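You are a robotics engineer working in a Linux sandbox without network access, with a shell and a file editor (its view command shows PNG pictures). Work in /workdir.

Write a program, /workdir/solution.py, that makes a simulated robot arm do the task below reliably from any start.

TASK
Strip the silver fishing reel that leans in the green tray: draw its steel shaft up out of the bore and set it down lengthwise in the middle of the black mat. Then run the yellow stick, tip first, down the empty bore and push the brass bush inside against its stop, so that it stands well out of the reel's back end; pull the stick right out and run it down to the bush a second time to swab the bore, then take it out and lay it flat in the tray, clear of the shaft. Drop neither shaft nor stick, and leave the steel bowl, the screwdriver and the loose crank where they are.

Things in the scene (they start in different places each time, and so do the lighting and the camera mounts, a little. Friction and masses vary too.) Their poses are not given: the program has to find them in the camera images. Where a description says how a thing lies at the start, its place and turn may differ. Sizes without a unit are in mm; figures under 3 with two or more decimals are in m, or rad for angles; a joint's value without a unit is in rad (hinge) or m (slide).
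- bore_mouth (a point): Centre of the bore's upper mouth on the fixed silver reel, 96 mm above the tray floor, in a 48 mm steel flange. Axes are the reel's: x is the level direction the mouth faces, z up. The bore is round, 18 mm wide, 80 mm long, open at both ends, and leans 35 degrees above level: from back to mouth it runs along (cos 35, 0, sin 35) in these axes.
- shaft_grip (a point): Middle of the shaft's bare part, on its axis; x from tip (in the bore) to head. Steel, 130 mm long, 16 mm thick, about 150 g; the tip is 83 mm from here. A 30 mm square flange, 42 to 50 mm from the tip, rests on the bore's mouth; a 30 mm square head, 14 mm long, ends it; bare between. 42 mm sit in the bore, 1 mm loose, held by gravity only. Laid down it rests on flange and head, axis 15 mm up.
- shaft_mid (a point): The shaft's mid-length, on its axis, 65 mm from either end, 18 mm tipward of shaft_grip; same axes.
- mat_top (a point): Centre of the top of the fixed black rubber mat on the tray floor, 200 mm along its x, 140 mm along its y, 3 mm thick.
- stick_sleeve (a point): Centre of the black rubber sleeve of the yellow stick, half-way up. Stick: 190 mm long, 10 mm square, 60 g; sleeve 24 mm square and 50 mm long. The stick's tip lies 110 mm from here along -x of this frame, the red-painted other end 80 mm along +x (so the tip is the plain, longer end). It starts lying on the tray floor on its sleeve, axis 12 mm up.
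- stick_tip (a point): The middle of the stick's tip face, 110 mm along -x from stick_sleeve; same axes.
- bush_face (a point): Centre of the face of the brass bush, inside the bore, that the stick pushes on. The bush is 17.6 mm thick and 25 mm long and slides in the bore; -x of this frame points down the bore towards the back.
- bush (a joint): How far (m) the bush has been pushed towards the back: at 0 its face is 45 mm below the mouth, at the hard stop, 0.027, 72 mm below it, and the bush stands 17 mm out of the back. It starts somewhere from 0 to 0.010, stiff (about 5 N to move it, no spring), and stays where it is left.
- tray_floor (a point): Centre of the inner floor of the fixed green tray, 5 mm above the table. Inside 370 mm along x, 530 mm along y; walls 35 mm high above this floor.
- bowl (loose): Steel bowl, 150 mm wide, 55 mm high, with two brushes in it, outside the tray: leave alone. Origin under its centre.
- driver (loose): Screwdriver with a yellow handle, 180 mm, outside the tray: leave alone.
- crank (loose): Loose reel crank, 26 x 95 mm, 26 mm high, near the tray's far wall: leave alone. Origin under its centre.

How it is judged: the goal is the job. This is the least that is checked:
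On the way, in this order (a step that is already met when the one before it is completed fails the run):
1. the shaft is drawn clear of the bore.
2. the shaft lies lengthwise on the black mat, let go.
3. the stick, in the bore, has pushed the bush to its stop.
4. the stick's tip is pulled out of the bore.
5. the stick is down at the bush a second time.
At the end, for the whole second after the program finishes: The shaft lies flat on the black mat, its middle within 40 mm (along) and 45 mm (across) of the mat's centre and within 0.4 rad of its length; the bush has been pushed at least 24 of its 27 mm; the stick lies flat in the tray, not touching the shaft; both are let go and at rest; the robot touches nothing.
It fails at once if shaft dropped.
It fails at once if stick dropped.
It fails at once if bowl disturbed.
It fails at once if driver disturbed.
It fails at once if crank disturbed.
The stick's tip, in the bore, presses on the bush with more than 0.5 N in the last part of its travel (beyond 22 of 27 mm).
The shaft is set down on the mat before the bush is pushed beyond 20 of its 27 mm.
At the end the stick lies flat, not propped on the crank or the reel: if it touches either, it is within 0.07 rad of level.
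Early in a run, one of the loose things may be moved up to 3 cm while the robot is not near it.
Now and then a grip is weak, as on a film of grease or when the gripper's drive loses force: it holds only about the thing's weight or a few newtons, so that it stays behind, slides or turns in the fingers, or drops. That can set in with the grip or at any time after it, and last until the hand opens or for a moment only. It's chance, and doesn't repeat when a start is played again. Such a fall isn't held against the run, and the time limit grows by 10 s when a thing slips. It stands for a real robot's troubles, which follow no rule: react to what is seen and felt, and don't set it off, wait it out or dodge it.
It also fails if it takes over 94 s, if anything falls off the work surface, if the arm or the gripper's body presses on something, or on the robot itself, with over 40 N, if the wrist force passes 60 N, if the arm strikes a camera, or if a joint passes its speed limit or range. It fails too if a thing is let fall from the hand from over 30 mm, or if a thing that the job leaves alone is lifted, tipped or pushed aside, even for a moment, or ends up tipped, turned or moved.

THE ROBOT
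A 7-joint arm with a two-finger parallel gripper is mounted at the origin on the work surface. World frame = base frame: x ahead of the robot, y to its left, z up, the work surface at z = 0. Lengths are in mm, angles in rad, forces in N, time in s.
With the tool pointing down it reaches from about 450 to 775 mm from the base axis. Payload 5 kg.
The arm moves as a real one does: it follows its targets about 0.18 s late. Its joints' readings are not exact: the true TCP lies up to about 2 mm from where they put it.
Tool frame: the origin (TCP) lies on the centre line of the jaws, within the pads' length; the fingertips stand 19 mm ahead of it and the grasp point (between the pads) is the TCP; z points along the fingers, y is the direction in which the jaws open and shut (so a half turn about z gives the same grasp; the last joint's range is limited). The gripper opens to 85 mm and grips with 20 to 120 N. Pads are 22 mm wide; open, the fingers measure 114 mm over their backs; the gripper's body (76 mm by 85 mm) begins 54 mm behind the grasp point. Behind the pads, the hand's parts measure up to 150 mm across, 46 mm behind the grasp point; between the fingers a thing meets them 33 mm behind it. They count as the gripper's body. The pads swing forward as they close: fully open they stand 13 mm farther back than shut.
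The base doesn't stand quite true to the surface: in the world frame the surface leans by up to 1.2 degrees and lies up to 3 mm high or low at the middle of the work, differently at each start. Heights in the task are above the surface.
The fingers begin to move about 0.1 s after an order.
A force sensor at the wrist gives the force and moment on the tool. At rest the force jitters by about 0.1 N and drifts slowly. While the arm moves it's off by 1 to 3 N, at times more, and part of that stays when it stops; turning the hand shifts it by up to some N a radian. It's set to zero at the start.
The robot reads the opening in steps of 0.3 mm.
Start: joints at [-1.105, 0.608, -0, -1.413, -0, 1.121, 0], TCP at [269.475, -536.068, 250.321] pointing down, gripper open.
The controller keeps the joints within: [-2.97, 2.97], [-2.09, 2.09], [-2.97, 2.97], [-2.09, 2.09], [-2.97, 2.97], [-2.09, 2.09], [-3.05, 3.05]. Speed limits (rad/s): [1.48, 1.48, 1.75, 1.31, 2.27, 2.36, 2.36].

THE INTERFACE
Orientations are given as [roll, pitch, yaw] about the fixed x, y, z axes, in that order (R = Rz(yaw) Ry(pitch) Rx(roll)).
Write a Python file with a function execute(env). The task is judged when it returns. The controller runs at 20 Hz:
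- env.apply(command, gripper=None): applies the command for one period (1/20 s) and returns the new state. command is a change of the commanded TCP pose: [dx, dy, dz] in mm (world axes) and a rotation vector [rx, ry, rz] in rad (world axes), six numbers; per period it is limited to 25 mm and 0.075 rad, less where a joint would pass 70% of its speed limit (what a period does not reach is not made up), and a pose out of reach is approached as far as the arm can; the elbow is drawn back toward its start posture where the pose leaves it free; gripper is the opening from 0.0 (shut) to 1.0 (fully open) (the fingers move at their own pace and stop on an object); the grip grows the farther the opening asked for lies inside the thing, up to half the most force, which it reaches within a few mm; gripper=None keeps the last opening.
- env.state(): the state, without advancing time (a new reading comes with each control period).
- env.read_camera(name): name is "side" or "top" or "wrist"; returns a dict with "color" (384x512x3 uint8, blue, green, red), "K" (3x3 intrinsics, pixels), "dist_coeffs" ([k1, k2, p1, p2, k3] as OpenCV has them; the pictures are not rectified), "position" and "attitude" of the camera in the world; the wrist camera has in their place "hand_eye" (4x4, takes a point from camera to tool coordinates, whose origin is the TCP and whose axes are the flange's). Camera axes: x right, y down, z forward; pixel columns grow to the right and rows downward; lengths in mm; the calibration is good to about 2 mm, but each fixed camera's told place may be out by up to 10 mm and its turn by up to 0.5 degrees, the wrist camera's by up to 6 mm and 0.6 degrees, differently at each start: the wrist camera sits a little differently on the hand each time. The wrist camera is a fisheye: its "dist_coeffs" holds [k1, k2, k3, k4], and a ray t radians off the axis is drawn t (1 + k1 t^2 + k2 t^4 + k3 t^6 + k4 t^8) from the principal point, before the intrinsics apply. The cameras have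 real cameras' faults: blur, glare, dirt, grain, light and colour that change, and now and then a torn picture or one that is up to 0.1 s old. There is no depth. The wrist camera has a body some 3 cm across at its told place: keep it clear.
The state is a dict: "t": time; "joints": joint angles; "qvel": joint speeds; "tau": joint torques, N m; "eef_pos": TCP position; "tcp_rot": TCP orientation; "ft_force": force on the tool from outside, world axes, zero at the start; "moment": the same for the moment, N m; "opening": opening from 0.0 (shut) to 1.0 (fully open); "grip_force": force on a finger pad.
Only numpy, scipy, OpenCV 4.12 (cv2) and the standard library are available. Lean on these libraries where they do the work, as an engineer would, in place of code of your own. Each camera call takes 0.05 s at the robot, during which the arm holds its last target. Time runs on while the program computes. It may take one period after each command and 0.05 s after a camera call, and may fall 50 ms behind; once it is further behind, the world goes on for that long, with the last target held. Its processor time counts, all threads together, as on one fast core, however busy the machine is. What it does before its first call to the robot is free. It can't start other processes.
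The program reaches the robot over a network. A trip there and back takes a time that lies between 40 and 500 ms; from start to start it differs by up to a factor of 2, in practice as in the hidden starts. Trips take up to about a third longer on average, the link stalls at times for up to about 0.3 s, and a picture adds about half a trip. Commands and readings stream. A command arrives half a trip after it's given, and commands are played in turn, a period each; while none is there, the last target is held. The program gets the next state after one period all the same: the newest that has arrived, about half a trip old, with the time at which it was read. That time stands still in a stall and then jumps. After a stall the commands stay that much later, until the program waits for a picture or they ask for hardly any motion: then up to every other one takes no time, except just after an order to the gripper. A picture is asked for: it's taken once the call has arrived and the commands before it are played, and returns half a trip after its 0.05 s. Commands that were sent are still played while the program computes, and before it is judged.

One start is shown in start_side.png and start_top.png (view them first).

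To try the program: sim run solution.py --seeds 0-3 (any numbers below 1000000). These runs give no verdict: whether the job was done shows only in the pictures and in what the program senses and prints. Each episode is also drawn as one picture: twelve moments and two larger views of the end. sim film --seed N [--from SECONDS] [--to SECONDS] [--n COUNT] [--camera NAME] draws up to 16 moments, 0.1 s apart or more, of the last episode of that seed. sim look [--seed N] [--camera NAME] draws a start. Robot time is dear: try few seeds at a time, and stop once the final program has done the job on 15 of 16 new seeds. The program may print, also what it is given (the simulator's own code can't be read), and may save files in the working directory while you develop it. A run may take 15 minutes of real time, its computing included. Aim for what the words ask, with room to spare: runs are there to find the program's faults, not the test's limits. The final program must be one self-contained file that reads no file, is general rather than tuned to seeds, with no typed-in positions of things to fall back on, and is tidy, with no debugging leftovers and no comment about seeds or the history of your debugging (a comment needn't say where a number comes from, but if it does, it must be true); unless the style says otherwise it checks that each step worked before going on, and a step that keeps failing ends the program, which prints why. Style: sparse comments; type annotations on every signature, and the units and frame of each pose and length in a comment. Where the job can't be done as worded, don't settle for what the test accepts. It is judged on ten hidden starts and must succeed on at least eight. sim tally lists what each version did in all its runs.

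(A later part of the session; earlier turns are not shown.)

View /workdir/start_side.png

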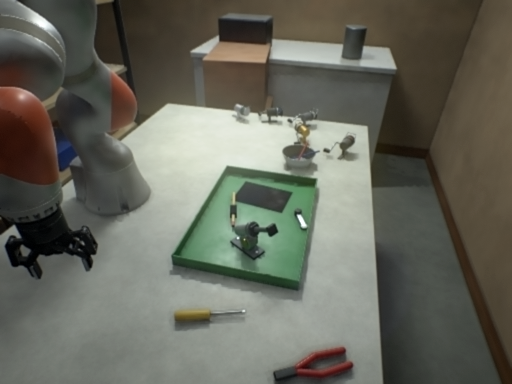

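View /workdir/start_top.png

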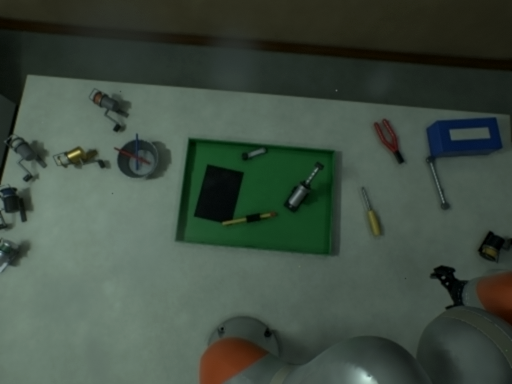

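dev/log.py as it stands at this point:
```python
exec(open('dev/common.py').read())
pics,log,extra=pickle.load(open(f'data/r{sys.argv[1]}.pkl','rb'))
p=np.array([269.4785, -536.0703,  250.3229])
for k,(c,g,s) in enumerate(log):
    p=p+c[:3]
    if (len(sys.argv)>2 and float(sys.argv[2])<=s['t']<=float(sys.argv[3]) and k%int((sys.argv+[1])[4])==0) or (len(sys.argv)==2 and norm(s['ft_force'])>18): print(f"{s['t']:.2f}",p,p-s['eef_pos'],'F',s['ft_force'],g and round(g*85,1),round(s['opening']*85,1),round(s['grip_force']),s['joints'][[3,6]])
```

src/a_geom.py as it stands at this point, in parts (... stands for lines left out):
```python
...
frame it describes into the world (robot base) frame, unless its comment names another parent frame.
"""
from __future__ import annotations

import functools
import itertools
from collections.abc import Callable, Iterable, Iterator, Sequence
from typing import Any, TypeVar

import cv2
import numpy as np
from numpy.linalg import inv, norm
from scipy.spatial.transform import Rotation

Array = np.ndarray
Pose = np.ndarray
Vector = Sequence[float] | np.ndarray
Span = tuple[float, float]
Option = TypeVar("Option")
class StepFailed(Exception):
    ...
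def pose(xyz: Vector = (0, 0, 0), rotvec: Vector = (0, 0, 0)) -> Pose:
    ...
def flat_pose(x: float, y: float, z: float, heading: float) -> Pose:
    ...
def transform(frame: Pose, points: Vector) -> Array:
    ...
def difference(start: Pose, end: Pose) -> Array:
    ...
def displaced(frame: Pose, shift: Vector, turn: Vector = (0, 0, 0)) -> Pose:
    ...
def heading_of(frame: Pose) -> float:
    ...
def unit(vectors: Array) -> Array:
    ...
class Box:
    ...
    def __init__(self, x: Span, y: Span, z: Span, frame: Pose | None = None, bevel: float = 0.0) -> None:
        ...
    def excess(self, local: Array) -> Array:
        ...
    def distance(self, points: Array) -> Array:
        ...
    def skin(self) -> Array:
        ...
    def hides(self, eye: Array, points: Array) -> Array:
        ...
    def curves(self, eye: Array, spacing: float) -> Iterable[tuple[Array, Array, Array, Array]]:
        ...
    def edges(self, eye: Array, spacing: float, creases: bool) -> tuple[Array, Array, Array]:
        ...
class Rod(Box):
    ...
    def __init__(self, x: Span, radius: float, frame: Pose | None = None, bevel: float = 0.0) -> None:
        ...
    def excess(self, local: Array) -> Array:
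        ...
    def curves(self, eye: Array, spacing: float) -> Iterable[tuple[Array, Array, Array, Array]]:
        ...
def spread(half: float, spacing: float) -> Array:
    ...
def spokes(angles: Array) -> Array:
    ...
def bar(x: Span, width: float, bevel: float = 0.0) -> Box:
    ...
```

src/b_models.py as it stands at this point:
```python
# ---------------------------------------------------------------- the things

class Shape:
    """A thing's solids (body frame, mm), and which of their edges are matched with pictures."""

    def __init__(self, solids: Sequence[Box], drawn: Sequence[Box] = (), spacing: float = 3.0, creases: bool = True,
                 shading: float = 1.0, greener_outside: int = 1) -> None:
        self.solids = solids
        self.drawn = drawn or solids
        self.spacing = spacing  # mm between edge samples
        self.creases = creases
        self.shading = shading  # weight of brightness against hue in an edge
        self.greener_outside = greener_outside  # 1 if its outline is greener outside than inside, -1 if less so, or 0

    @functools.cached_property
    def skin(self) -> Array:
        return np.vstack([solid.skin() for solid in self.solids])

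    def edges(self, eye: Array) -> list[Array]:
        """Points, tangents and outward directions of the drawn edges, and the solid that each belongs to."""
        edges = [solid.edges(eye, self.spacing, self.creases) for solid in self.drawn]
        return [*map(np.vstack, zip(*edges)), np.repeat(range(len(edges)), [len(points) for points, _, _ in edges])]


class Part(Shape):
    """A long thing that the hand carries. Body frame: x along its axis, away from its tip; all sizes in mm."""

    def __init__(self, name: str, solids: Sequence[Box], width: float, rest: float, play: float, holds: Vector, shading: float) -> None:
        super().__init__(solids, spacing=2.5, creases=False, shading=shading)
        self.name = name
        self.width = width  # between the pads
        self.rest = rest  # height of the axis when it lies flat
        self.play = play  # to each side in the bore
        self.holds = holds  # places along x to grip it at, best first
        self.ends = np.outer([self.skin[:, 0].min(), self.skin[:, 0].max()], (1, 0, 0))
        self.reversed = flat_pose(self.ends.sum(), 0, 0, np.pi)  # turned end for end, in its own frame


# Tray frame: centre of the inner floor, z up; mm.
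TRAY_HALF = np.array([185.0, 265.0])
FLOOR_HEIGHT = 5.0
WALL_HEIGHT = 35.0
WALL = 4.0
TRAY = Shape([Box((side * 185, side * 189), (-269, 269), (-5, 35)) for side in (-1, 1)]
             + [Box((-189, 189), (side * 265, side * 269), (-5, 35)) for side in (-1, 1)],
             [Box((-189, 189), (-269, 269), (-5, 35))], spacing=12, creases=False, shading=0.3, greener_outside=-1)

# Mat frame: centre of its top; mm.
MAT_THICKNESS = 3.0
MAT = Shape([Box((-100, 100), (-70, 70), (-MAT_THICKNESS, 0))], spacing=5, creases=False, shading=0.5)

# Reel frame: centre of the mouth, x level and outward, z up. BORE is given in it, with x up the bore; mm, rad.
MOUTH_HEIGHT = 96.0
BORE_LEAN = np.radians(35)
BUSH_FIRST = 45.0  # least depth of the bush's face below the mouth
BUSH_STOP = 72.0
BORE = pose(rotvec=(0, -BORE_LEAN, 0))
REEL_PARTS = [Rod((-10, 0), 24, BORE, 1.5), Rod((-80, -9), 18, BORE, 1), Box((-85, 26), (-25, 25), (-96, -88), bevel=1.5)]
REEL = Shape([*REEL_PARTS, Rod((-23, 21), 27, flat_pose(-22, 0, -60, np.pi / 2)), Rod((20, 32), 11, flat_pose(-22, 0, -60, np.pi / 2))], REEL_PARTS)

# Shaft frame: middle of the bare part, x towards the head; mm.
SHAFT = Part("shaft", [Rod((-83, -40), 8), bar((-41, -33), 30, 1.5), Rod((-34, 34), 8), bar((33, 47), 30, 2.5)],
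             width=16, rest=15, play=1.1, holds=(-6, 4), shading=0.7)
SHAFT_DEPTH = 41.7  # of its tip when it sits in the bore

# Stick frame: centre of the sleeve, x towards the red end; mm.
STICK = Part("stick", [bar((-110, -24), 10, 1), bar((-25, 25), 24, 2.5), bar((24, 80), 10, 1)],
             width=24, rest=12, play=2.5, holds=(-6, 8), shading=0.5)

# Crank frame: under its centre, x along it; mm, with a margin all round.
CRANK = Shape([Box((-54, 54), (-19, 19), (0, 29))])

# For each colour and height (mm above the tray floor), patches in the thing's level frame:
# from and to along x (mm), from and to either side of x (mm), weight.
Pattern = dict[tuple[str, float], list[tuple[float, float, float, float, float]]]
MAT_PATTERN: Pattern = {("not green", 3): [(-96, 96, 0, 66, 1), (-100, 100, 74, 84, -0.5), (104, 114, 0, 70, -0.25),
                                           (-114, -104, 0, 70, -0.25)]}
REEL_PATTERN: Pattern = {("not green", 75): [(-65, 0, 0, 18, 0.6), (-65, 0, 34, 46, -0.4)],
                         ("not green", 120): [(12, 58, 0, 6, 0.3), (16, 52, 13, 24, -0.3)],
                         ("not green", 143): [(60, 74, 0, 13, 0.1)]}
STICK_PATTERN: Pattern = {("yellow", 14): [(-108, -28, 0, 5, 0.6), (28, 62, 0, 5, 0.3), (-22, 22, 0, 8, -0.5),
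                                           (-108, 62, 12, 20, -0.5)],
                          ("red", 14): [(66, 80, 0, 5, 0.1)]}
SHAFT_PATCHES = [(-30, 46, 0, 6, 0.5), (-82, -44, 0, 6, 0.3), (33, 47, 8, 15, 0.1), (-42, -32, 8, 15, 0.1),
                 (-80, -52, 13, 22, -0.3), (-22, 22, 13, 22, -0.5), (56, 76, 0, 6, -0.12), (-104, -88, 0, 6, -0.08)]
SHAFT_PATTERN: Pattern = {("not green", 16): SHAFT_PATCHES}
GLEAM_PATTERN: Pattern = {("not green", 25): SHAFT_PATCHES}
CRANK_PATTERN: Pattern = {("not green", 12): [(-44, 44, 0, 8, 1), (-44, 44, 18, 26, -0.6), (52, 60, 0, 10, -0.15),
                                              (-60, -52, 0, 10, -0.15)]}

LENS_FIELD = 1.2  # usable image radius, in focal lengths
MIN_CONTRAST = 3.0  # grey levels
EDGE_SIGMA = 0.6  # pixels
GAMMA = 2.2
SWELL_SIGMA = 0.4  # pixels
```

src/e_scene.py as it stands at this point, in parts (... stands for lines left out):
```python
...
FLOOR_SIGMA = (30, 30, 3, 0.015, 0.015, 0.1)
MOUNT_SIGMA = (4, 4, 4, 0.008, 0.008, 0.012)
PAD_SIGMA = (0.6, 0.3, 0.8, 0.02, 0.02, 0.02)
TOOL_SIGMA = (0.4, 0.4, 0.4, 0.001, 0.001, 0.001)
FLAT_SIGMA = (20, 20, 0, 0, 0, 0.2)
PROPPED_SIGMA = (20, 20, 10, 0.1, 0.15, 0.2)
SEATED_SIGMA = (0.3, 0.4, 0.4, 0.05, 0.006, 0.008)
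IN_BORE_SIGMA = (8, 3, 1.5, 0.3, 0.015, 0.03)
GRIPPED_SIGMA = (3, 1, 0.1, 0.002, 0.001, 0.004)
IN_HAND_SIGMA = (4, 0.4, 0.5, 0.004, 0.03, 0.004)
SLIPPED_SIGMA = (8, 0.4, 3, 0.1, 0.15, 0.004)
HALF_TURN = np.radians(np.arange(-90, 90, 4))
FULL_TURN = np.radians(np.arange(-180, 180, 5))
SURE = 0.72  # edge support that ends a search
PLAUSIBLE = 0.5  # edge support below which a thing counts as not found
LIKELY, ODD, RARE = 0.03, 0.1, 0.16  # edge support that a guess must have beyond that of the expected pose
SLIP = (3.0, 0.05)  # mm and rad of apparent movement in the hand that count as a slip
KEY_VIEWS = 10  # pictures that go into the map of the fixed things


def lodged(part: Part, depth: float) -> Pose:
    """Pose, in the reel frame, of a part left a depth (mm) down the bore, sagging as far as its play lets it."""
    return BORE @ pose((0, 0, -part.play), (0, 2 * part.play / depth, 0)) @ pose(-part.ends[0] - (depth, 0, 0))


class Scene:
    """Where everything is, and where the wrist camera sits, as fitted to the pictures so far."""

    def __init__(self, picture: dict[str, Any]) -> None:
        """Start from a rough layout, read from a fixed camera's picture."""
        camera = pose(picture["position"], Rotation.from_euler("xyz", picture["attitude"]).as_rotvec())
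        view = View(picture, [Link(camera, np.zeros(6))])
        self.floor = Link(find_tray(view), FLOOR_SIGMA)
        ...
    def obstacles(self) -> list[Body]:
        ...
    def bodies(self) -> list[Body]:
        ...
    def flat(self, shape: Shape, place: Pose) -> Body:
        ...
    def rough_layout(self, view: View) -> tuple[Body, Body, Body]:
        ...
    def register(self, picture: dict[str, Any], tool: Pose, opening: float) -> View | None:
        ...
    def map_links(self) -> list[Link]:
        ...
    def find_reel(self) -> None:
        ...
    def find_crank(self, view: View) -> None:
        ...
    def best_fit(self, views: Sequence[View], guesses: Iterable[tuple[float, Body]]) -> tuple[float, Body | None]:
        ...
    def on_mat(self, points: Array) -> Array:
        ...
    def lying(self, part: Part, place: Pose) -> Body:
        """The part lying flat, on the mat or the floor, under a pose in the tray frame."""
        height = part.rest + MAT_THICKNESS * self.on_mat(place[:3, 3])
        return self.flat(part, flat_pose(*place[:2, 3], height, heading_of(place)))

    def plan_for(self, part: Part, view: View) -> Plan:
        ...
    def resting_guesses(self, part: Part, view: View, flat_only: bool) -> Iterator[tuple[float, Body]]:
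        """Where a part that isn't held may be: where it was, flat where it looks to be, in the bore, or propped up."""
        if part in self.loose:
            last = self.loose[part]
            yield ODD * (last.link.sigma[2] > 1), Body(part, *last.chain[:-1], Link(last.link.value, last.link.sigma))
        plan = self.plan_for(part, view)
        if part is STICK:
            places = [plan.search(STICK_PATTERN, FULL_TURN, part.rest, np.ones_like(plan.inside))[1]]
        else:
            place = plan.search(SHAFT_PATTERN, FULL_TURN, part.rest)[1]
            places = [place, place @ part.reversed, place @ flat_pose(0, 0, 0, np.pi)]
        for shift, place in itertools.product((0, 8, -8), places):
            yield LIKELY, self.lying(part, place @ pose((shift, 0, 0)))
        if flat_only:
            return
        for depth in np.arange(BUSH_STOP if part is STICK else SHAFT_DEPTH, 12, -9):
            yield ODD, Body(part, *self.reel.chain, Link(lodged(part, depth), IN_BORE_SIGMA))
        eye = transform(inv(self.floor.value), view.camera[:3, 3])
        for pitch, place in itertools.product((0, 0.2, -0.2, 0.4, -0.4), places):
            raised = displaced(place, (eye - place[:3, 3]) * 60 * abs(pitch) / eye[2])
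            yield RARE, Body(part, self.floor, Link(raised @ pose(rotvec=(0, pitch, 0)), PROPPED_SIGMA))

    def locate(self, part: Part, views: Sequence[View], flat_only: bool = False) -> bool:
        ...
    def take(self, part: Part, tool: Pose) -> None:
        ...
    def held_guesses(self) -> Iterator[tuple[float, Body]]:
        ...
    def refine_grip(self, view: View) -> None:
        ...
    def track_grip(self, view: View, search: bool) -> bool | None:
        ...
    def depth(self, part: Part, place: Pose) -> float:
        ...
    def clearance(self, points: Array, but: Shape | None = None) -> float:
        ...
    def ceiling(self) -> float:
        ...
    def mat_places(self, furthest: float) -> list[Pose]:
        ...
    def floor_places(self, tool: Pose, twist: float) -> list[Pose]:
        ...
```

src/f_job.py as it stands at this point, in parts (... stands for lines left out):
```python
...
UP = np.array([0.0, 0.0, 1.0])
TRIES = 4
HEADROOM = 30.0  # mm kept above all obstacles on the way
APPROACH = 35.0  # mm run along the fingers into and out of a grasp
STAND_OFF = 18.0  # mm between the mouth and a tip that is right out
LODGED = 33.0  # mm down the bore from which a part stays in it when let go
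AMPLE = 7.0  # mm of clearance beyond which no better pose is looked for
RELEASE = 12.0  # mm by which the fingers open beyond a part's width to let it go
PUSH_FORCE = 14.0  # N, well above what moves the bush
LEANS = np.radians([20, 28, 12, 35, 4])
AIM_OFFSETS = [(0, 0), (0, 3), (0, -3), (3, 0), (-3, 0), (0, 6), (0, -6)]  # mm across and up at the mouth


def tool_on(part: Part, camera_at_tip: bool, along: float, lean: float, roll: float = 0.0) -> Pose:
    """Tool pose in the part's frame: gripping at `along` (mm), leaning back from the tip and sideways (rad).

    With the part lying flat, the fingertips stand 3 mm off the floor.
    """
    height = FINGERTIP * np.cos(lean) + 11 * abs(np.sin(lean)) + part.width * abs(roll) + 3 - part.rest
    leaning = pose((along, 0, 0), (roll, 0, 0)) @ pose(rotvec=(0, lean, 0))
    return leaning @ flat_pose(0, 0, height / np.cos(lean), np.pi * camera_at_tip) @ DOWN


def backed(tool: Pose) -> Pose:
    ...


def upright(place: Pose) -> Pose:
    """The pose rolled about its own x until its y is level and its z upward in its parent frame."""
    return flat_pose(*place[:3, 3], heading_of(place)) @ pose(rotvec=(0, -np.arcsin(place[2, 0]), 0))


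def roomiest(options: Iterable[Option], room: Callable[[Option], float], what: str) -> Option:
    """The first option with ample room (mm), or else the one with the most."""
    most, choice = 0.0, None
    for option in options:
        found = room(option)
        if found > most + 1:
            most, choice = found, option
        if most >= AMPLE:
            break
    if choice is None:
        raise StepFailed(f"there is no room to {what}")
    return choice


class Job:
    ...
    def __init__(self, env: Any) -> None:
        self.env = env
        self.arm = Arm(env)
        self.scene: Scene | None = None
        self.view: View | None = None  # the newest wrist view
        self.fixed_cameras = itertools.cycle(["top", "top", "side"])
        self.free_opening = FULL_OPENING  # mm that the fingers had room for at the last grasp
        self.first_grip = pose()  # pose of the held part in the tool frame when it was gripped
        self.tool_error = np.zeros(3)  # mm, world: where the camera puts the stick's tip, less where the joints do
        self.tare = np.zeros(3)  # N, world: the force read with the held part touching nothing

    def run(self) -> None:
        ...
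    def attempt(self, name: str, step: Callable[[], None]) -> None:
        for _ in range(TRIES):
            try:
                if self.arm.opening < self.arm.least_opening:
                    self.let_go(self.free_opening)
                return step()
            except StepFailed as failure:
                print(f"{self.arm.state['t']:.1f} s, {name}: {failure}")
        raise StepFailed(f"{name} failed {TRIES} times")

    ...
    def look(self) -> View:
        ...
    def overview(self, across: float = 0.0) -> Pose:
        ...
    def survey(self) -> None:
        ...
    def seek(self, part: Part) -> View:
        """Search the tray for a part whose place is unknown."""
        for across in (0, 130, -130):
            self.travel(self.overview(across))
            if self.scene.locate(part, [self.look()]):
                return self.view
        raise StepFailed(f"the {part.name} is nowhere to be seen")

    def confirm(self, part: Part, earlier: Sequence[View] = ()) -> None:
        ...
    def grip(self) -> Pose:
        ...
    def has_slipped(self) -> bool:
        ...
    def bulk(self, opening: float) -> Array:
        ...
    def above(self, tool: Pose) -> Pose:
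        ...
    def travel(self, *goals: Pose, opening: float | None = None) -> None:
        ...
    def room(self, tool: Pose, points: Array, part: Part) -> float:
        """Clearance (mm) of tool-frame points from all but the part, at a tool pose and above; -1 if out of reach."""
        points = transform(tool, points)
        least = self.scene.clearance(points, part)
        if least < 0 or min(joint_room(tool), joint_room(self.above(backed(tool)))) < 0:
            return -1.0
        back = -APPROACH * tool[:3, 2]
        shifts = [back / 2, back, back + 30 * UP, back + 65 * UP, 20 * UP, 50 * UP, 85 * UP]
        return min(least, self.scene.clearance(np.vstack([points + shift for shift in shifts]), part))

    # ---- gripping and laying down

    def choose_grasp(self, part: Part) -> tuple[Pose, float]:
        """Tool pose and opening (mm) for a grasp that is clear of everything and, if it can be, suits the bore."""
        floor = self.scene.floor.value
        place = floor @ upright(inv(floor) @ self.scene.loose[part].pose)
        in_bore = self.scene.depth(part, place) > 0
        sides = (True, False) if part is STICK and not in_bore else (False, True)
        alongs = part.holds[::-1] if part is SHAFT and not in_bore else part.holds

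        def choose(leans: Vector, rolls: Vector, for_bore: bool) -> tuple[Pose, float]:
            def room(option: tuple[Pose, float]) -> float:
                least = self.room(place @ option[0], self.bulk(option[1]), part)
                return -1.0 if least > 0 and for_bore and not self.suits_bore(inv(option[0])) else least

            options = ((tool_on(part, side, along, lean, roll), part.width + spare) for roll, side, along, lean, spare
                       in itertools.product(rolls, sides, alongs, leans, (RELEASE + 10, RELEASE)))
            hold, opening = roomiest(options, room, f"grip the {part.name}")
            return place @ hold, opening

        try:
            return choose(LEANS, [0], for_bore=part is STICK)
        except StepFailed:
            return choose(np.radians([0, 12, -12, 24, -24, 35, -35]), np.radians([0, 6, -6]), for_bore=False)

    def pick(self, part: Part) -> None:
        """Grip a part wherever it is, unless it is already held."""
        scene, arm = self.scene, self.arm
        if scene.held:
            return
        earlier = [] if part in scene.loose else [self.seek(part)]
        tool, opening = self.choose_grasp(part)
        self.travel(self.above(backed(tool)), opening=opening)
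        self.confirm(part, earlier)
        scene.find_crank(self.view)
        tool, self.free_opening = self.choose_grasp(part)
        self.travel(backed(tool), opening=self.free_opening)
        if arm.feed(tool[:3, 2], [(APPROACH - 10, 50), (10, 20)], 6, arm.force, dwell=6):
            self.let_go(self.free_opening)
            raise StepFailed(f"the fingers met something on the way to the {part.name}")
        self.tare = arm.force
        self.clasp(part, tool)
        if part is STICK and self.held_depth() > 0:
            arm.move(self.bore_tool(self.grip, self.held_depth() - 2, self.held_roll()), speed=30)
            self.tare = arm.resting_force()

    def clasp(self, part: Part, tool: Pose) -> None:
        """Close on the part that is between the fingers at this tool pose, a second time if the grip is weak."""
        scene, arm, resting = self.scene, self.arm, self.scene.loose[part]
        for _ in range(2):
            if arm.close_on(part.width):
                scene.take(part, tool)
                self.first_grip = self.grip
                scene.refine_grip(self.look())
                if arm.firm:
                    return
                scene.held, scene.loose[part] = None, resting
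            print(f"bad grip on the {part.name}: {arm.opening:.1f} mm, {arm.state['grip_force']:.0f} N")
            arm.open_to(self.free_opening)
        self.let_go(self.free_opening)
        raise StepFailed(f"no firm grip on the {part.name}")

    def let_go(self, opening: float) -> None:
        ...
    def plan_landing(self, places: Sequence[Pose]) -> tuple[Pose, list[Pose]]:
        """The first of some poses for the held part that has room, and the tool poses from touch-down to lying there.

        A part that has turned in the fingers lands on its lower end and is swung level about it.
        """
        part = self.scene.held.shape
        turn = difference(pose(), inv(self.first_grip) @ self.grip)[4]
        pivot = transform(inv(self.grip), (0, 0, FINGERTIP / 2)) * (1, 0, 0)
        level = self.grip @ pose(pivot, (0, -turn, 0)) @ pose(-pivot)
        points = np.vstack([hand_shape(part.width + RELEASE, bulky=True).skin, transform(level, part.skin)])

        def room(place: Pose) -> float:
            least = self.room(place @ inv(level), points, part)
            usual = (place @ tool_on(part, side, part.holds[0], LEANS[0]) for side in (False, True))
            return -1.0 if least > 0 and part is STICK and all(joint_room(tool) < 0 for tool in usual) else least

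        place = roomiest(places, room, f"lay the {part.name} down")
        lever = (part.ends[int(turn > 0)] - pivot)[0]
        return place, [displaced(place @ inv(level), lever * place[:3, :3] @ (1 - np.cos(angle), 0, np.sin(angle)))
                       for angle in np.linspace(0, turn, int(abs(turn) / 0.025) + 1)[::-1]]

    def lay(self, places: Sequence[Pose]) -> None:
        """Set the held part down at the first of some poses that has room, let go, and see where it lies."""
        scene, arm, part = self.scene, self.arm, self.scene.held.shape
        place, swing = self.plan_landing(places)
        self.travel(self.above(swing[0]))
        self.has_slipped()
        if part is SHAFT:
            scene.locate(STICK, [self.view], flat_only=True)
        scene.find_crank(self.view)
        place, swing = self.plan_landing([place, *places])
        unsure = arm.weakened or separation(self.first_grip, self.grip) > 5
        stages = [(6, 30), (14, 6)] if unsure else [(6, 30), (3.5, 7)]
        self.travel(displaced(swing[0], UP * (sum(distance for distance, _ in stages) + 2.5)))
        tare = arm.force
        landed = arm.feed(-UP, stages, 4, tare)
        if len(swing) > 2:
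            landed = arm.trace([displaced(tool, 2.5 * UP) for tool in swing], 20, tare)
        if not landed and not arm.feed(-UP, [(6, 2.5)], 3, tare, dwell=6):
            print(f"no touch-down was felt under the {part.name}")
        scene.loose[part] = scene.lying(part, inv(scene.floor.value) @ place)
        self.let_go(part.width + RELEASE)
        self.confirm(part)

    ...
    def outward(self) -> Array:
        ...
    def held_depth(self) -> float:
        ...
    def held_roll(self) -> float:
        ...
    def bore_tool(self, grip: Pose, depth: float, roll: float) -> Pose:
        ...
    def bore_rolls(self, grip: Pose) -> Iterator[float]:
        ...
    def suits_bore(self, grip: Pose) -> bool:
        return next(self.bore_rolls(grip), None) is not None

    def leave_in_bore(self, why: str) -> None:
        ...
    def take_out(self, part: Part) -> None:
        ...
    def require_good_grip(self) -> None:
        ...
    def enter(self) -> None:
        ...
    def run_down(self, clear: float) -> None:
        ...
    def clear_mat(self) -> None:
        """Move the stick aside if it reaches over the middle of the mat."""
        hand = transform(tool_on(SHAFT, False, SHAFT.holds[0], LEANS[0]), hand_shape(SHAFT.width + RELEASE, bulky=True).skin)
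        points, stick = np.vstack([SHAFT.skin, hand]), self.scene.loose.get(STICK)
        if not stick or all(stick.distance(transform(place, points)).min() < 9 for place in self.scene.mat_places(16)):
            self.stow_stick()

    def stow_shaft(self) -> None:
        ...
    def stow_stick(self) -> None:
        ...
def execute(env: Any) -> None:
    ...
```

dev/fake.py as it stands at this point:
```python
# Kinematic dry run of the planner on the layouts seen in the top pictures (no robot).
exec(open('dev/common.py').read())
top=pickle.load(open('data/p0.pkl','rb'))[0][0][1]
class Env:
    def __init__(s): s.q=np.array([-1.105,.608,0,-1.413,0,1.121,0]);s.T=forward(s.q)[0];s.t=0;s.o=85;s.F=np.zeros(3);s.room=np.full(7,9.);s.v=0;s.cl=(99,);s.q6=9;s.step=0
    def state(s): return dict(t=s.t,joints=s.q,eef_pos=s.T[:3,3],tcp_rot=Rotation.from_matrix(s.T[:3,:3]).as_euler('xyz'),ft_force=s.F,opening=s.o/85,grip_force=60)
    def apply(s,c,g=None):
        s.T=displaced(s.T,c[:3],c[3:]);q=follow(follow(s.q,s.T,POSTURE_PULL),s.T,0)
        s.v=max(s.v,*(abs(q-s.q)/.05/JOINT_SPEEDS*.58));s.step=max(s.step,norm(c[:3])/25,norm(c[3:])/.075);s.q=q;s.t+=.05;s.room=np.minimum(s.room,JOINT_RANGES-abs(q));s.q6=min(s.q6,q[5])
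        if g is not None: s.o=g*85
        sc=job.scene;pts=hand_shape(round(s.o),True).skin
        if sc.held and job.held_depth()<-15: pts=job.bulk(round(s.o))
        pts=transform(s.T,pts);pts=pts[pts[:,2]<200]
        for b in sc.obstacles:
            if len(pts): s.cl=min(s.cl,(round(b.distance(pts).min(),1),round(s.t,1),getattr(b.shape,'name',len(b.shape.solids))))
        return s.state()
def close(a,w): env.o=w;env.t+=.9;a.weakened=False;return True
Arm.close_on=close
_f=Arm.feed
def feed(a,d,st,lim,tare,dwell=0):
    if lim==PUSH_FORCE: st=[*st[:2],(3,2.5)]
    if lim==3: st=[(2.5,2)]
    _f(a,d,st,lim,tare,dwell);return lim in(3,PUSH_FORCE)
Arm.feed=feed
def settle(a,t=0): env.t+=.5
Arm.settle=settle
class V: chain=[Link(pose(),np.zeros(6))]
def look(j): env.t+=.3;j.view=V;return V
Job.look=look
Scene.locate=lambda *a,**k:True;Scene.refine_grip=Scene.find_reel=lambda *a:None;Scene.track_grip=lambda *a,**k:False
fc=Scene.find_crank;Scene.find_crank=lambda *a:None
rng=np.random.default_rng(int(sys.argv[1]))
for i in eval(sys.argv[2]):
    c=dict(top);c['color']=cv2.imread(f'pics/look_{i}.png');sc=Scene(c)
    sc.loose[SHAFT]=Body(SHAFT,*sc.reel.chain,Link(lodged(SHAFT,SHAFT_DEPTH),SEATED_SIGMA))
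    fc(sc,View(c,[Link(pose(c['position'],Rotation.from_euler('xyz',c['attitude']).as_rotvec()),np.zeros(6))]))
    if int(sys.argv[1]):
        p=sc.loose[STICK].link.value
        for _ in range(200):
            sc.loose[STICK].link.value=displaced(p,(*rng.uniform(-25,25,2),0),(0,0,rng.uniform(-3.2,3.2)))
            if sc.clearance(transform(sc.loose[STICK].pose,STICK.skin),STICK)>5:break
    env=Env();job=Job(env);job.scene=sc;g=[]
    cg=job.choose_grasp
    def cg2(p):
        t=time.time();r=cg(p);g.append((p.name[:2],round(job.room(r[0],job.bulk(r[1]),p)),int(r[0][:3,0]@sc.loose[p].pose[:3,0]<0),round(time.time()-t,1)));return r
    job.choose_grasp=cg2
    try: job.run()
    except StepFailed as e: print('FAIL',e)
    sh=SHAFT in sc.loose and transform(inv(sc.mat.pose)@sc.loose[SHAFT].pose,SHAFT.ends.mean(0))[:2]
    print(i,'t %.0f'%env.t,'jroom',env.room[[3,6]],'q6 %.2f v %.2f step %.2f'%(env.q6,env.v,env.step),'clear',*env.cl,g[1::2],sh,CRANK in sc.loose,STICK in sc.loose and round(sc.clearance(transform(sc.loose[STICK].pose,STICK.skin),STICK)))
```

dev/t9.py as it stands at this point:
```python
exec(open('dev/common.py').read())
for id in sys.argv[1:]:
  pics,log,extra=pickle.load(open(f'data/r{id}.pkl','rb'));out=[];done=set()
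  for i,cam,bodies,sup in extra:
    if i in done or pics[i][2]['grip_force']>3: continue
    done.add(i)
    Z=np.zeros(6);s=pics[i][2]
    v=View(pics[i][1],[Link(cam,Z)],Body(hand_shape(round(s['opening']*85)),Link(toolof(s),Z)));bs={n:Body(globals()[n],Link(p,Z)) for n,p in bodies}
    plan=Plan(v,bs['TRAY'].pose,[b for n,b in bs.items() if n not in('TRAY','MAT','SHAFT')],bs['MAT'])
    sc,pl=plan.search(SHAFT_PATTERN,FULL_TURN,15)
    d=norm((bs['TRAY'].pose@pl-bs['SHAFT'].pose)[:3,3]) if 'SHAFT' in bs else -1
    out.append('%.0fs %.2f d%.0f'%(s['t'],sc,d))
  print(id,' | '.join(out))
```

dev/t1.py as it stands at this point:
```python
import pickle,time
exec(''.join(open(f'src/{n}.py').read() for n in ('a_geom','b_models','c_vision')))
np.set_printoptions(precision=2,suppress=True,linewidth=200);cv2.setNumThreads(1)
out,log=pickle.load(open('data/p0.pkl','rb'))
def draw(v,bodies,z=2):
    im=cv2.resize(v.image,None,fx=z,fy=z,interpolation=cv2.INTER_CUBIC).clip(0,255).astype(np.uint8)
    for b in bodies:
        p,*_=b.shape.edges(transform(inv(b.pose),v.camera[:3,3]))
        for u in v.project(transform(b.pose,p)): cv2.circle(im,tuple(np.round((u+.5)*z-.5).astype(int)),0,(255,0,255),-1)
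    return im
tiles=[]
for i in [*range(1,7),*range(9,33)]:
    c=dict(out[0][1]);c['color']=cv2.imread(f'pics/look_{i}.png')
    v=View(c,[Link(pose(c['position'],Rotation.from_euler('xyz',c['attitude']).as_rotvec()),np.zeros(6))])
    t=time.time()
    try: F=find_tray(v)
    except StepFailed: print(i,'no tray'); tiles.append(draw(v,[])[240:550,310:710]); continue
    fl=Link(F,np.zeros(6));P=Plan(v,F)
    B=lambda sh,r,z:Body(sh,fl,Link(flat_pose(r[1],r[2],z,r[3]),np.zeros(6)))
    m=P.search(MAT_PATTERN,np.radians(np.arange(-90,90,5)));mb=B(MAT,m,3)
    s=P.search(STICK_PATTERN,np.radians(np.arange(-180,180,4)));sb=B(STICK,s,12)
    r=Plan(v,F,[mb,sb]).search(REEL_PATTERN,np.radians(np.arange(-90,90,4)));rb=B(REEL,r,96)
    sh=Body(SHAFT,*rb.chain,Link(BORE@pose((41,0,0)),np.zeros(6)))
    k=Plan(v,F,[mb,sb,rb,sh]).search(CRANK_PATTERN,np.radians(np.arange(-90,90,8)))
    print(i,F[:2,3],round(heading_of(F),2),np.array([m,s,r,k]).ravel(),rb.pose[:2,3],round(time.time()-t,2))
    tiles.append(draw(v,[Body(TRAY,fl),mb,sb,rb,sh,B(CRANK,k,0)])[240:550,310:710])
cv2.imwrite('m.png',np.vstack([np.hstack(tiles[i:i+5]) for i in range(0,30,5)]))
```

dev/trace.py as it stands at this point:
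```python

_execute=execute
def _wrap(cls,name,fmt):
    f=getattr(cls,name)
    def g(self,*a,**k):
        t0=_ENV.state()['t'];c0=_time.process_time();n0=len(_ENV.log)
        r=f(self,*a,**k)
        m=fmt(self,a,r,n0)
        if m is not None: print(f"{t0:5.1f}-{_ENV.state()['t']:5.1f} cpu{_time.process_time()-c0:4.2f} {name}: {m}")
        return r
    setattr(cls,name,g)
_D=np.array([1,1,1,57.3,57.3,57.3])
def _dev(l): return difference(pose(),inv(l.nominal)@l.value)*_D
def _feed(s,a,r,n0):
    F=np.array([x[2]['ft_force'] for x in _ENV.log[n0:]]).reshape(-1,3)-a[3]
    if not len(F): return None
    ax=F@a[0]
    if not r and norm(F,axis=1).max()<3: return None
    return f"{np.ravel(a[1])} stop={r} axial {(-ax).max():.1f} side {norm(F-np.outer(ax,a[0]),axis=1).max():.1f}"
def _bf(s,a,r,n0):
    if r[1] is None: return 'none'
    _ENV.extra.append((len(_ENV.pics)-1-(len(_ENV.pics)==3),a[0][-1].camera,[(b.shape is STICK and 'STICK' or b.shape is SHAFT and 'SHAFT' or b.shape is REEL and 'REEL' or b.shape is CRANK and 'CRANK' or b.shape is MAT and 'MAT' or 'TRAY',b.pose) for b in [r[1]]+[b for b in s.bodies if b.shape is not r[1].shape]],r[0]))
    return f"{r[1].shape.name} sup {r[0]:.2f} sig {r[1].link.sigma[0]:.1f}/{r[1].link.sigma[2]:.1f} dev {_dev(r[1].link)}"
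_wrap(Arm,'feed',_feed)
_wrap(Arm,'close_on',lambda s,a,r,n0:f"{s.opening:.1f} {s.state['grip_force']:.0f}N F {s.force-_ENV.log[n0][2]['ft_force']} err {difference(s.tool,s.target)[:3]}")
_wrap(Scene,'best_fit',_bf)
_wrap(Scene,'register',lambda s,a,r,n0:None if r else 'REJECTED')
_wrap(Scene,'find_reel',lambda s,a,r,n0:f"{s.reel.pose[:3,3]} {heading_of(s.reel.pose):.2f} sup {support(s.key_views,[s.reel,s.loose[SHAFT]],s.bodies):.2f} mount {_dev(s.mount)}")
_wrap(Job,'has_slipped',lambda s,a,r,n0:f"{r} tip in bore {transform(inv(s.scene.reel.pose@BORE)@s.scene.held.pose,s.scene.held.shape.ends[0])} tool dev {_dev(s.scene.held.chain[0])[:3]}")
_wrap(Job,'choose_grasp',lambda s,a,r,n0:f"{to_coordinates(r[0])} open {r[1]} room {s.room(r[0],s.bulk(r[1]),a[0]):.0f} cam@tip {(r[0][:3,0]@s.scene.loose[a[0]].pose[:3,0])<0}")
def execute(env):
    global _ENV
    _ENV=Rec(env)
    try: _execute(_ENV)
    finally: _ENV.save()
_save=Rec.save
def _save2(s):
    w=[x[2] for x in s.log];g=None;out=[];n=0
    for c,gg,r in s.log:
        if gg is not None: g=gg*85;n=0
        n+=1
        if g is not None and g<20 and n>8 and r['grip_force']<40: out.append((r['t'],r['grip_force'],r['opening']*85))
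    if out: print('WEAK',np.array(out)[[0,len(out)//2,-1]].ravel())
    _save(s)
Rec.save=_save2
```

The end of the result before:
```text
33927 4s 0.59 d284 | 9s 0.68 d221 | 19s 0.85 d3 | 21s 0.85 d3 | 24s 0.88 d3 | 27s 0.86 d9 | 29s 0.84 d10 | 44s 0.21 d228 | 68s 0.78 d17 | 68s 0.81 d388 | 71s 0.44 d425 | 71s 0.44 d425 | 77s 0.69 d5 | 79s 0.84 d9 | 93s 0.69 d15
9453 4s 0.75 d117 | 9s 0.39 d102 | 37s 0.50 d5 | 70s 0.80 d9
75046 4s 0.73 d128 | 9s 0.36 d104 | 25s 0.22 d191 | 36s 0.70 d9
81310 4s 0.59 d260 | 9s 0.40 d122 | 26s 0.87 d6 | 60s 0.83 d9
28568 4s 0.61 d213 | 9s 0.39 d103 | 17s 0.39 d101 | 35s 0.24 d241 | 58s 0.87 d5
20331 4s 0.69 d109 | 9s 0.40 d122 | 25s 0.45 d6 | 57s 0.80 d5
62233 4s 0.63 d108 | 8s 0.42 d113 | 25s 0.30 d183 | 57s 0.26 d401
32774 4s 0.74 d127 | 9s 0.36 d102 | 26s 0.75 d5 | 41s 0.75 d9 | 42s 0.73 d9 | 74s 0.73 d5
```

```bash
cd /workdir; cat > /tmp/ed.py <<'E'
def sub(f,*pairs):
    s=open(f).read()
    for a,b in pairs:
        assert s.count(a)==1,(f,a,s.count(a))
        s=s.replace(a,b)
    open(f,'w').write(s)
E
python3 - <<'E'
exec(open('/tmp/ed.py').read())
sub('src/a_geom.py',("from typing import Any, TypeVar","from typing import Any, NamedTuple, TypeVar"))
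sub('src/b_models.py',
('''    def __init__(self, name: str, solids: Sequence[Box], width: float, rest: float, play: float, holds: Vector, shading: float) -> None:
''','''    def __init__(self, name: str, solids: Sequence[Box], rest: float, play: float, holds: Vector, spare_holds: Vector,
                 shading: float) -> None:
'''),
("        self.width = width  # between the pads\n",""),
("best first\n","best first\n        self.spare_holds = spare_holds  # for when those are hemmed in\n"),
("# turned end for end, in its own frame\n",'''# turned end for end, in its own frame

    def width(self, along: float) -> float:
        """Width (mm) at a place (mm) along x."""
        return max(2 * solid.half[1] for solid in self.solids if abs(along - solid.place[0, 3]) < solid.half[0])
'''),
("width=16, rest=15, play=1.1, holds=(-6, 4),","rest=15, play=1.1, holds=(-6, 4), spare_holds=(-66,),"),
("width=24, rest=12, play=2.5, holds=(-6, 8),","rest=12, play=2.5, holds=(-6, 8), spare_holds=(48, 66, -48, -70, -92),"))
sub('src/e_scene.py',
('''        """The part lying flat, on the mat or the floor, under a pose in the tray frame."""
        height = part.rest + MAT_THICKNESS * self.on_mat(place[:3, 3])
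''','''        """The part lying flat, on the mat, the floor or the table, under a pose in the tray frame."""
        height = part.rest + MAT_THICKNESS * self.on_mat(place[:3, 3]) - FLOOR_HEIGHT * (beyond_tray(place) > 0)
'''),
('''class Scene:
''','''def beyond_tray(place: Pose) -> float:
    """How far (mm) a pose in the tray frame is outside the tray."""
    return (np.abs(place[:2, 3]) - TRAY_HALF).max()


class Scene:
'''),
('''        plan = self.plan_for(part, view)
        if part is STICK:''','''        plan, handicap = self.plan_for(part, view), LIKELY
        if part is STICK:'''),
('''            place = plan.search(SHAFT_PATTERN, FULL_TURN, part.rest)[1]
''','''            score, place = plan.search(SHAFT_PATTERN, FULL_TURN, part.rest)
            handicap -= ODD * (score > SURE)  # its flanks mirror the floor, which weakens its outline
'''),
("yield LIKELY, self.lying","yield handicap, self.lying"))
s=open('src/f_job.py').read()
a=s.index("    def choose_grasp(");b=s.index("    def pick(")
s=s[:a]+'''    def choose_grasp(self, part: Part) -> Grasp:
        """A grasp that is clear of everything and, for the stick, suits the bore if it can."""
        floor = self.scene.floor.value
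        place = floor @ upright(inv(floor) @ self.scene.loose[part].pose)
        in_bore = self.scene.depth(part, place) > 0
        sides = (True, False) if part is STICK and not in_bore else (False, True)
        holds = part.holds[::-1] if part is SHAFT and not in_bore else part.holds

        def grasps(rolls: Vector, alongs: Vector, leans: Vector, spares: Vector) -> Iterator[Grasp]:
            for roll, side, along, lean, spare in itertools.product(rolls, sides, alongs, leans, spares):
                width = part.width(along)
                yield Grasp(place @ tool_on(part, side, along, lean, roll), width, width + spare)

        def room(grasp: Grasp) -> float:
            return self.room(grasp.tool, self.bulk(grasp.opening), part)

        def useful_room(grasp: Grasp) -> float:
            least = room(grasp)
            return -1.0 if least > 0 and part is STICK and not self.suits_bore(inv(grasp.tool) @ place) else least

        try:
            return roomiest(grasps([0], holds, LEANS, (RELEASE + 10, RELEASE)), useful_room, f"grip the {part.name}")
        except StepFailed:
            makeshifts = (grasp for rolls in ([0], SPARE_ROLLS) for along in (*holds, *part.spare_holds)
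                          for grasp in grasps(rolls, [along], SPARE_LEANS, [RELEASE]))
            return roomiest(makeshifts, room, f"grip the {part.name}", AMPLE / 2)

'''+s[b:]
open('src/f_job.py','w').write(s)
sub('src/f_job.py',
("AIM_OFFSETS = [","SPARE_LEANS = np.radians([0, 12, -12, 24, -24, 35, -35])\nSPARE_ROLLS = np.radians([6, -6])\nAIM_OFFSETS = ["),
("RELEASE = 12.0","OUTSKIRTS = 40.0  # mm around the tray to which the hand is kept, as what stands outside isn't mapped\nRELEASE = 12.0"),
("def tool_on(",'''class Grasp(NamedTuple):
    tool: Pose  # world, mm
    width: float  # mm between the pads
    opening: float  # mm that the fingers have room for


def tool_on('''),
("part.width * abs(roll)","part.width(along) * abs(roll)"),
("what: str) -> Option:","what: str, ample: float = AMPLE) -> Option:"),
("if most >= AMPLE:","if most >= ample:"),
("        self.free_opening = FULL_OPENING  # mm that the fingers had room for at the last grasp\n","        self.grasp: Grasp | None = None  # the latest\n"),
('''                    self.let_go(self.free_opening)
                return step()''','''                    self.let_go(self.grasp.opening)
                return step()'''),
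('''        """Search the tray for a part whose place is unknown."""''','''        """Search the tray for a part that has fallen, and see whether it has knocked the other one aside."""'''),
('''[self.look()]):
                return self.view''','''[self.look()]):
                self.scene.locate(STICK if part is SHAFT else SHAFT, [self.view], flat_only=True)
                return self.view'''),
('''        if least < 0 or min(joint_room(tool), joint_room(self.above(backed(tool)))) < 0:
            return -1.0
''','''        if least < 0 or beyond_tray(inv(self.scene.floor.value) @ tool) > OUTSKIRTS:
            return -1.0
        if joint_room(tool) < 0 or joint_room(self.above(backed(tool))) < 0:
            return -1.0
'''),
('''        tool, opening = self.choose_grasp(part)
        self.travel(self.above(backed(tool)), opening=opening)''','''        grasp = self.choose_grasp(part)
        self.travel(self.above(backed(grasp.tool)), opening=grasp.opening)'''),
('''        tool, self.free_opening = self.choose_grasp(part)
        self.travel(backed(tool), opening=self.free_opening)
        if arm.feed(tool[:3, 2], [(APPROACH - 10, 50), (10, 20)], 6, arm.force, dwell=6):
            self.let_go(self.free_opening)''','''        grasp = self.grasp = self.choose_grasp(part)
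        self.travel(backed(grasp.tool), opening=grasp.opening)
        if arm.feed(grasp.tool[:3, 2], [(APPROACH - 10, 50), (10, 20)], 6, arm.force, dwell=6):
            self.let_go(grasp.opening)'''),
("self.clasp(part, tool)","self.clasp(part, grasp)"),
('''    def clasp(self, part: Part, tool: Pose) -> None:
        """Close on the part that is between the fingers at this tool pose, a second time if the grip is weak."""''',
'''    def clasp(self, part: Part, grasp: Grasp) -> None:
        """Close on the part that is between the fingers, a second time if the grip is weak."""'''),
("arm.close_on(part.width)","arm.close_on(grasp.width)"),
("scene.take(part, tool)","scene.take(part, grasp.tool)"),
('''            arm.open_to(self.free_opening)
        self.let_go(self.free_opening)''','''            arm.open_to(grasp.opening)
        self.let_go(grasp.opening)'''),
("hand_shape(part.width + RELEASE,","hand_shape(self.grasp.width + RELEASE,"),
("self.let_go(part.width + RELEASE)","self.let_go(self.grasp.width + RELEASE)"),
('''        return next(self.bore_rolls(grip), None) is not None''','''        """Whether the stick, held at `grip` (tool frame), has its plain end free and can be brought to the bore."""
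        return inv(grip)[0, 3] > -25 and next(self.bore_rolls(grip), None) is not None'''),
('''        self.let_go(self.free_opening)
        raise StepFailed(why)''','''        self.let_go(self.grasp.opening)
        raise StepFailed(why)'''),
('''        hand = transform(tool_on(SHAFT, False, SHAFT.holds[0], LEANS[0]), hand_shape(SHAFT.width + RELEASE, bulky=True).skin)
        points, stick = np.vstack([SHAFT.skin, hand]), self.scene.loose.get(STICK)
''','''        hand = hand_shape(SHAFT.width(0) + RELEASE, bulky=True).skin
        points = np.vstack([SHAFT.skin, transform(tool_on(SHAFT, False, SHAFT.holds[0], LEANS[0]), hand)])
        stick = self.scene.loose.get(STICK)
'''))
E
sed -i 's/open {r\[1\]} room {s.room(r\[0\],s.bulk(r\[1\])/w {r[1]} open {r[2]} room {s.room(r[0],s.bulk(r[2])/' dev/trace.py; sed -i 's/job.bulk(r\[1\])/job.bulk(r[2])/' dev/fake.py
grep -n "free_opening" src/*.py
cat > dev/t10.py <<'E'
exec(open('dev/common.py').read())
for id in sys.argv[1:]:
  pics,log,extra=pickle.load(open(f'data/r{id}.pkl','rb'))
  sc=Scene(pics[0][1]);bs=dict(extra[-1][2]);sc.floor.value=bs['TRAY'];F=inv(bs['TRAY'])
  sc.mat.link.value=F@bs['MAT'];sc.reel.link.value=F@bs['REEL']
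  for n in('SHAFT','STICK','CRANK'): sc.loose[globals()[n]]=sc.flat(globals()[n],F@bs[n])
  class E:
    def state(s): return log[-1][2]
  j=Job(E());j.scene=sc;t=time.time()
  try: g=j.choose_grasp(STICK);print(to_coordinates(g.tool),(inv(bs['STICK'])@g.tool)[:3,3],g[1:],j.room(g.tool,j.bulk(g.opening),STICK),j.suits_bore(inv(g.tool)@bs['STICK']))
  except StepFailed as e: print(e)
  print(time.time()-t,(F@bs['STICK'])[:3,[0,3]].T)
E
python3 dev/t10.py 75046 28568; python3 dev/fake.py 1 '[*range(1,7),*range(9,33)]' | cut -c1-200
```

```text
[512.86  -7.12  26.85  -0.    -0.01   0.06] [48. -0. 10.] (np.float64(10.0), np.float64(22.0)) 14.79521224968368 True
0.11473608016967773 [[-1.   -0.07  0.  ]
 [22.23 -1.76 15.  ]]
there is no room to grip the stick
0.42576098442077637 [[   0.99   -0.17   -0.  ]
 [ 171.79 -301.19   12.  ]]
1 t 57 jroom [0.25 0.21] q6 0.45 v 0.59 step 0.92 clear 6.0 19.3 shaft [('sh', 22, 0, 0.0), ('st', 53, 1, 0.0)] [-0. -0.] True 36
2 t 56 jroom [0.26 0.43] q6 0.30 v 0.52 step 0.93 clear 6.0 18.5 shaft [('sh', 22, 0, 0.0), ('st', 61, 1, 0.0)] [ 0. -0.] True 37
3 t 55 jroom [0.11 2.  ] q6 0.25 v 0.58 step 0.92 clear 6.0 18.5 shaft [('sh', 22, 0, 0.0), ('st', 6, 0, 0.3)] [-0.  0.] True 35
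4 t 58 jroom [0.03 0.95] q6 0.38 v 0.58 step 0.92 clear 6.0 18.8 shaft [('sh', 22, 0, 0.0), ('st', 17, 1, 0.1)] [-0.  0.] True 31
5 t 56 jroom [0.22 0.4 ] q6 0.49 v 0.59 step 0.92 clear 6.0 18.7 shaft [('sh', 22, 0, 0.0), ('st', 39, 1, 0.0)] [0. 0.] True 32
6 t 56 jroom [0.3  0.45] q6 0.56 v 0.55 step 0.92 clear 6.0 18.6 shaft [('sh', 22, 0, 0.0), ('st', 16, 1, 0.0)] [-0. -0.] True 24
9 t 72 jroom [0.02 0.54] q6 0.26 v 0.61 step 0.92 clear 6.0 17.8 stick [('st', 24, 1, 0.0), ('sh', 22, 0, 0.0), ('st', 31, 1, 0.0)] [ 0. -0.] True 53
10 t 57 jroom [0.15 0.97] q6 0.37 v 0.49 step 0.92 clear 6.0 19.2 shaft [('sh', 22, 0, 0.0), ('st', 10, 1, 0.1)] [0. 0.] True 49
11 t 56 jroom [0.21 0.41] q6 0.33 v 0.58 step 0.92 clear 6.0 18.7 shaft [('sh', 22, 0, 0.0), ('st', 15, 1, 0.0)] [ 0. -0.] True 33
12 t 57 jroom [0.23 0.37] q6 0.49 v 0.59 step 0.93 clear 6.0 19.5 shaft [('sh', 22, 0, 0.0), ('st', 57, 1, 0.0)] [-0.  0.] True 31
13 t 56 jroom [0.31 0.27] q6 0.56 v 0.59 step 0.93 clear 6.0 18.5 shaft [('sh', 22, 0, 0.0), ('st', 26, 1, 0.0)] [0. 0.] True 35
14 t 57 jroom [0.14 0.43] q6 0.23 v 0.59 step 0.93 clear 6.0 19.2 shaft [('sh', 22, 0, 0.0), ('st', 26, 1, 0.0)] [ 0. -0.] True 29
15 t 57 jroom [0.01 0.42] q6 0.21 v 0.60 step 0.92 clear 6.0 18.8 shaft [('sh', 22, 0, 0.0), ('st', 37, 1, 0.0)] [ 0. -0.] True 28
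16 t 56 jroom [0.17 0.42] q6 0.42 v 0.58 step 0.92 clear 6.0 19.1 shaft [('sh', 22, 0, 0.0), ('st', 34, 1, 0.0)] [0. 0.] True 35
17 t 56 jroom [0.09 0.28] q6 0.39 v 0.58 step 0.92 clear 6.0 18.9 shaft [('sh', 22, 0, 0.0), ('st', 36, 1, 0.0)] [0. 0.] True 38
18 t 56 jroom [0.18 0.33] q6 0.47 v 0.59 step 0.92 clear 6.0 19.2 shaft [('sh', 22, 0, 0.0), ('st', 16, 1, 0.0)] [-0.  0.] True 31
19 t 56 jroom [0.3  0.27] q6 0.46 v 0.58 step 0.93 clear 6.0 18.5 shaft [('sh', 22, 0, 0.0), ('st', 12, 1, 0.0)] [ 0. -0.] True 27
20 t 55 jroom [0.22 2.28] q6 0.43 v 0.59 step 0.92 clear 6.0 19.2 shaft [('sh', 22, 0, 0.0), ('st', 22, 0, 0.1)] [-0.  0.] True 30
21 t 54 jroom [0.22 2.4 ] q6 0.47 v 0.59 step 0.92 clear 6.0 18.6 shaft [('sh', 22, 0, 0.0), ('st', 13, 0, 0.1)] [-0. -0.] True 35
31.9 s, pushing the bush: the stick was held badly and has been laid down
22 t 70 jroom [0.19 0.73] q6 0.30 v 0.62 step 0.92 clear 5.9 31.2 stick [('sh', 22, 0, 0.0), ('st', 7, 1, 0.1), ('st', 15, 1, 0.1)] [0. 0.] True 37
23 t 57 jroom [0.06 0.35] q6 0.23 v 0.58 step 0.92 clear 6.0 19.0 shaft [('sh', 22, 0, 0.0), ('st', 37, 1, 0.0)] [0. 0.] True 31
24 t 57 jroom [0.26 0.19] q6 0.29 v 0.59 step 0.92 clear 6.0 18.6 shaft [('sh', 22, 0, 0.0), ('st', 32, 1, 0.0)] [ 0. -0.] True 30
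25 t 57 jroom [0.05 0.83] q6 0.23 v 0.59 step 0.92 clear 6.0 19.2 shaft [('sh', 22, 0, 0.0), ('st', 15, 1, 0.1)] [-0.  0.] True 51
26 t 56 jroom [0.24 0.33] q6 0.38 v 0.59 step 0.92 clear 6.0 18.8 shaft [('sh', 22, 0, 0.0), ('st', 25, 1, 0.0)] [0. 0.] True 31
27 t 57 jroom [0.35 0.27] q6 0.49 v 0.58 step 0.93 clear 5.6 26.4 1 [('sh', 22, 0, 0.0), ('st', 13, 1, 0.0)] [ 0. -0.] True 35
28 t 56 jroom [0.27 0.38] q6 0.59 v 0.59 step 0.92 clear 6.0 19.1 shaft [('sh', 22, 0, 0.0), ('st', 44, 1, 0.0)] [0. 0.] True 34
29 t 56 jroom [0.37 0.35] q6 0.56 v 0.59 step 0.92 clear 6.0 18.5 shaft [('sh', 22, 0, 0.0), ('st', 10, 1, 0.0)] [-0. -0.] True 29
30 t 58 jroom [0.03 1.07] q6 0.36 v 0.58 step 0.92 clear 6.0 18.4 shaft [('sh', 22, 0, 0.0), ('st', 24, 1, 0.0)] [0. 0.] True 53
31 t 56 jroom [0.08 0.2 ] q6 0.29 v 0.58 step 0.92 clear 6.0 18.5 shaft [('sh', 22, 0, 0.0), ('st', 48, 1, 0.0)] [-0. -0.] True 34
32 t 56 jroom [0.19 0.31] q6 0.47 v 0.58 step 0.92 clear 6.0 18.7 shaft [('sh', 22, 0, 0.0), ('st', 39, 1, 0.0)] [ 0. -0.] True 31
```

```bash
cd /workdir; python3 - <<'E'
exec(open('/tmp/ed.py').read())
sub('src/f_job.py',
('''        """Search the tray for a part that has fallen, and see whether it has knocked the other one aside."""''','''        """Search the tray for a part whose place is unknown."""'''),
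('''                self.scene.locate(STICK if part is SHAFT else SHAFT, [self.view], flat_only=True)
''','''                if part is SHAFT:  # in falling it may have knocked the stick aside
                    self.scene.locate(STICK, [self.view], flat_only=True)
'''))
E
echo "_hook('enter',1,42,36,10)" > /tmp/h.py; python3 dev/log.py 75046 29 34 4 | cut -c1-150; awk 'length>120{print FILENAME":"FNR": "length}' src/*.py | wc -l; python3 -m pyflakes solution.py; which black ruff flake8 autopep8
```

```text
29.13 [407.82 138.88  24.36] [ 0.01 -0.02 -0.06] F [0.02 0.08 0.35] 29.0 46.1 0 [-1.96 -1.06]
29.33 [407.82 138.88  24.36] [ 0.01  0.   -0.  ] F [-0.12 -0.05  0.72] 23.0 29.2 0 [-1.96 -1.06]
29.53 [407.81 138.88  24.4 ] [ 0.1   0.   -0.07] F [-3.39 -0.89 17.21] 17.0 23.8 30 [-1.96 -1.06]
29.73 [407.71 138.89  24.85] [-0.03  0.06  0.21] F [-3.98 -1.57 20.87] None 22.8 57 [-1.96 -1.06]
30.25 [407.67 138.9   32.96] [ 0.01 -0.02  7.94] F [-0.12  0.05 -0.04] None 22.5 58 [-1.96 -1.06]
30.46 [407.67 138.9   81.19] [ 0.13  0.04 51.81] F [-0.26  0.51 -1.73] None 22.5 58 [-1.96 -1.07]
30.66 [407.67 138.9  148.25] [-0.29 -0.03 85.7 ] F [-1.07 -0.25 -1.79] None 22.5 58 [-1.96 -1.08]
30.86 [414.14 136.35 175.59] [ 5.15 -2.65 52.56] F [-0.33  0.74  1.63] None 22.5 58 [-1.96 -1.09]
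31.05 [432.01 128.68 178.19] [20.01 -8.91 15.44] F [-0.48  0.49  1.3 ] None 22.5 58 [-1.94 -1.07]
31.26 [452.71 118.59 181.23] [ 27.52 -13.21   5.73] F [ 0.02 -0.24  0.26] None 22.5 58 [-1.92 -0.95]
31.46 [473.2  107.25 184.27] [ 28.75 -15.56   4.61] F [-0.23  0.53 -0.67] None 22.5 58 [-1.91 -0.77]
31.66 [493.41  94.68 187.31] [ 28.59 -17.42   4.47] F [-0.03  1.65 -0.66] 36.0 22.5 58 [-1.89 -0.58]
31.86 [513.3   80.88 190.35] [ 28.17 -19.18   4.44] F [-0.83  1.02  1.  ] 36.0 27.3 0 [-1.87 -0.4 ]
32.06 [532.79  65.85 193.39] [ 27.62 -20.92   4.41] F [-0.46  0.92  0.46] 36.0 35.9 0 [-1.85 -0.23]
32.26 [551.84  49.61 196.43] [ 27.   -22.64   4.39] F [-0.23 -1.29  0.39] None 35.9 0 [-1.83 -0.05]
32.46 [570.37  32.18 199.47] [ 26.65 -24.63   4.43] F [-1.67  0.57  0.38] None 17.7 0 [-1.81  0.11]
32.66 [570.37  32.18 199.47] [ 8.61 -8.34  1.49] F [ 1.06 -2.39 -0.12] None 16.9 0 [-1.79  0.28]
32.86 [570.37  32.18 199.47] [ 1.28 -1.17  0.25] F [-0.33 -0.28  0.1 ] None 42.6 0 [-1.78  0.35]
33.06 [567.48  30.1  215.21] [-2.72 -2.24 15.79] F [-0.3  -0.44  0.19] None 46.1 0 [-1.77  0.37]
33.26 [562.91  26.86 251.18] [-5.8  -4.33 43.86] F [ 0.47 -0.89 -1.35] None 46.1 0 [-1.77  0.39]
33.46 [562.39  26.49 262.4 ] [-2.78 -1.98 26.38] F [-0.6   0.78 -0.07] None 46.1 0 [-1.76  0.42]
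33.66 [562.39  26.49 262.4 ] [-0.65 -0.35  4.87] F [-0.24 -0.37  0.81] None 46.1 0 [-1.75  0.45]
33.86 [562.39  26.49 262.4 ] [-0.09 -0.05  0.65] F [-0.04 -0.55  0.75] None 46.1 0 [-1.75  0.46]
23
which: no black in (/usr/local/sbin:/usr/local/bin:/usr/sbin:/usr/bin:/sbin:/bin)
which: no ruff in (/usr/local/sbin:/usr/local/bin:/usr/sbin:/usr/bin:/sbin:/bin)
which: no flake8 in (/usr/local/sbin:/usr/local/bin:/usr/sbin:/usr/bin:/sbin:/bin)
which: no autopep8 in (/usr/local/sbin:/usr/local/bin:/usr/sbin:/usr/bin:/sbin:/bin)
```

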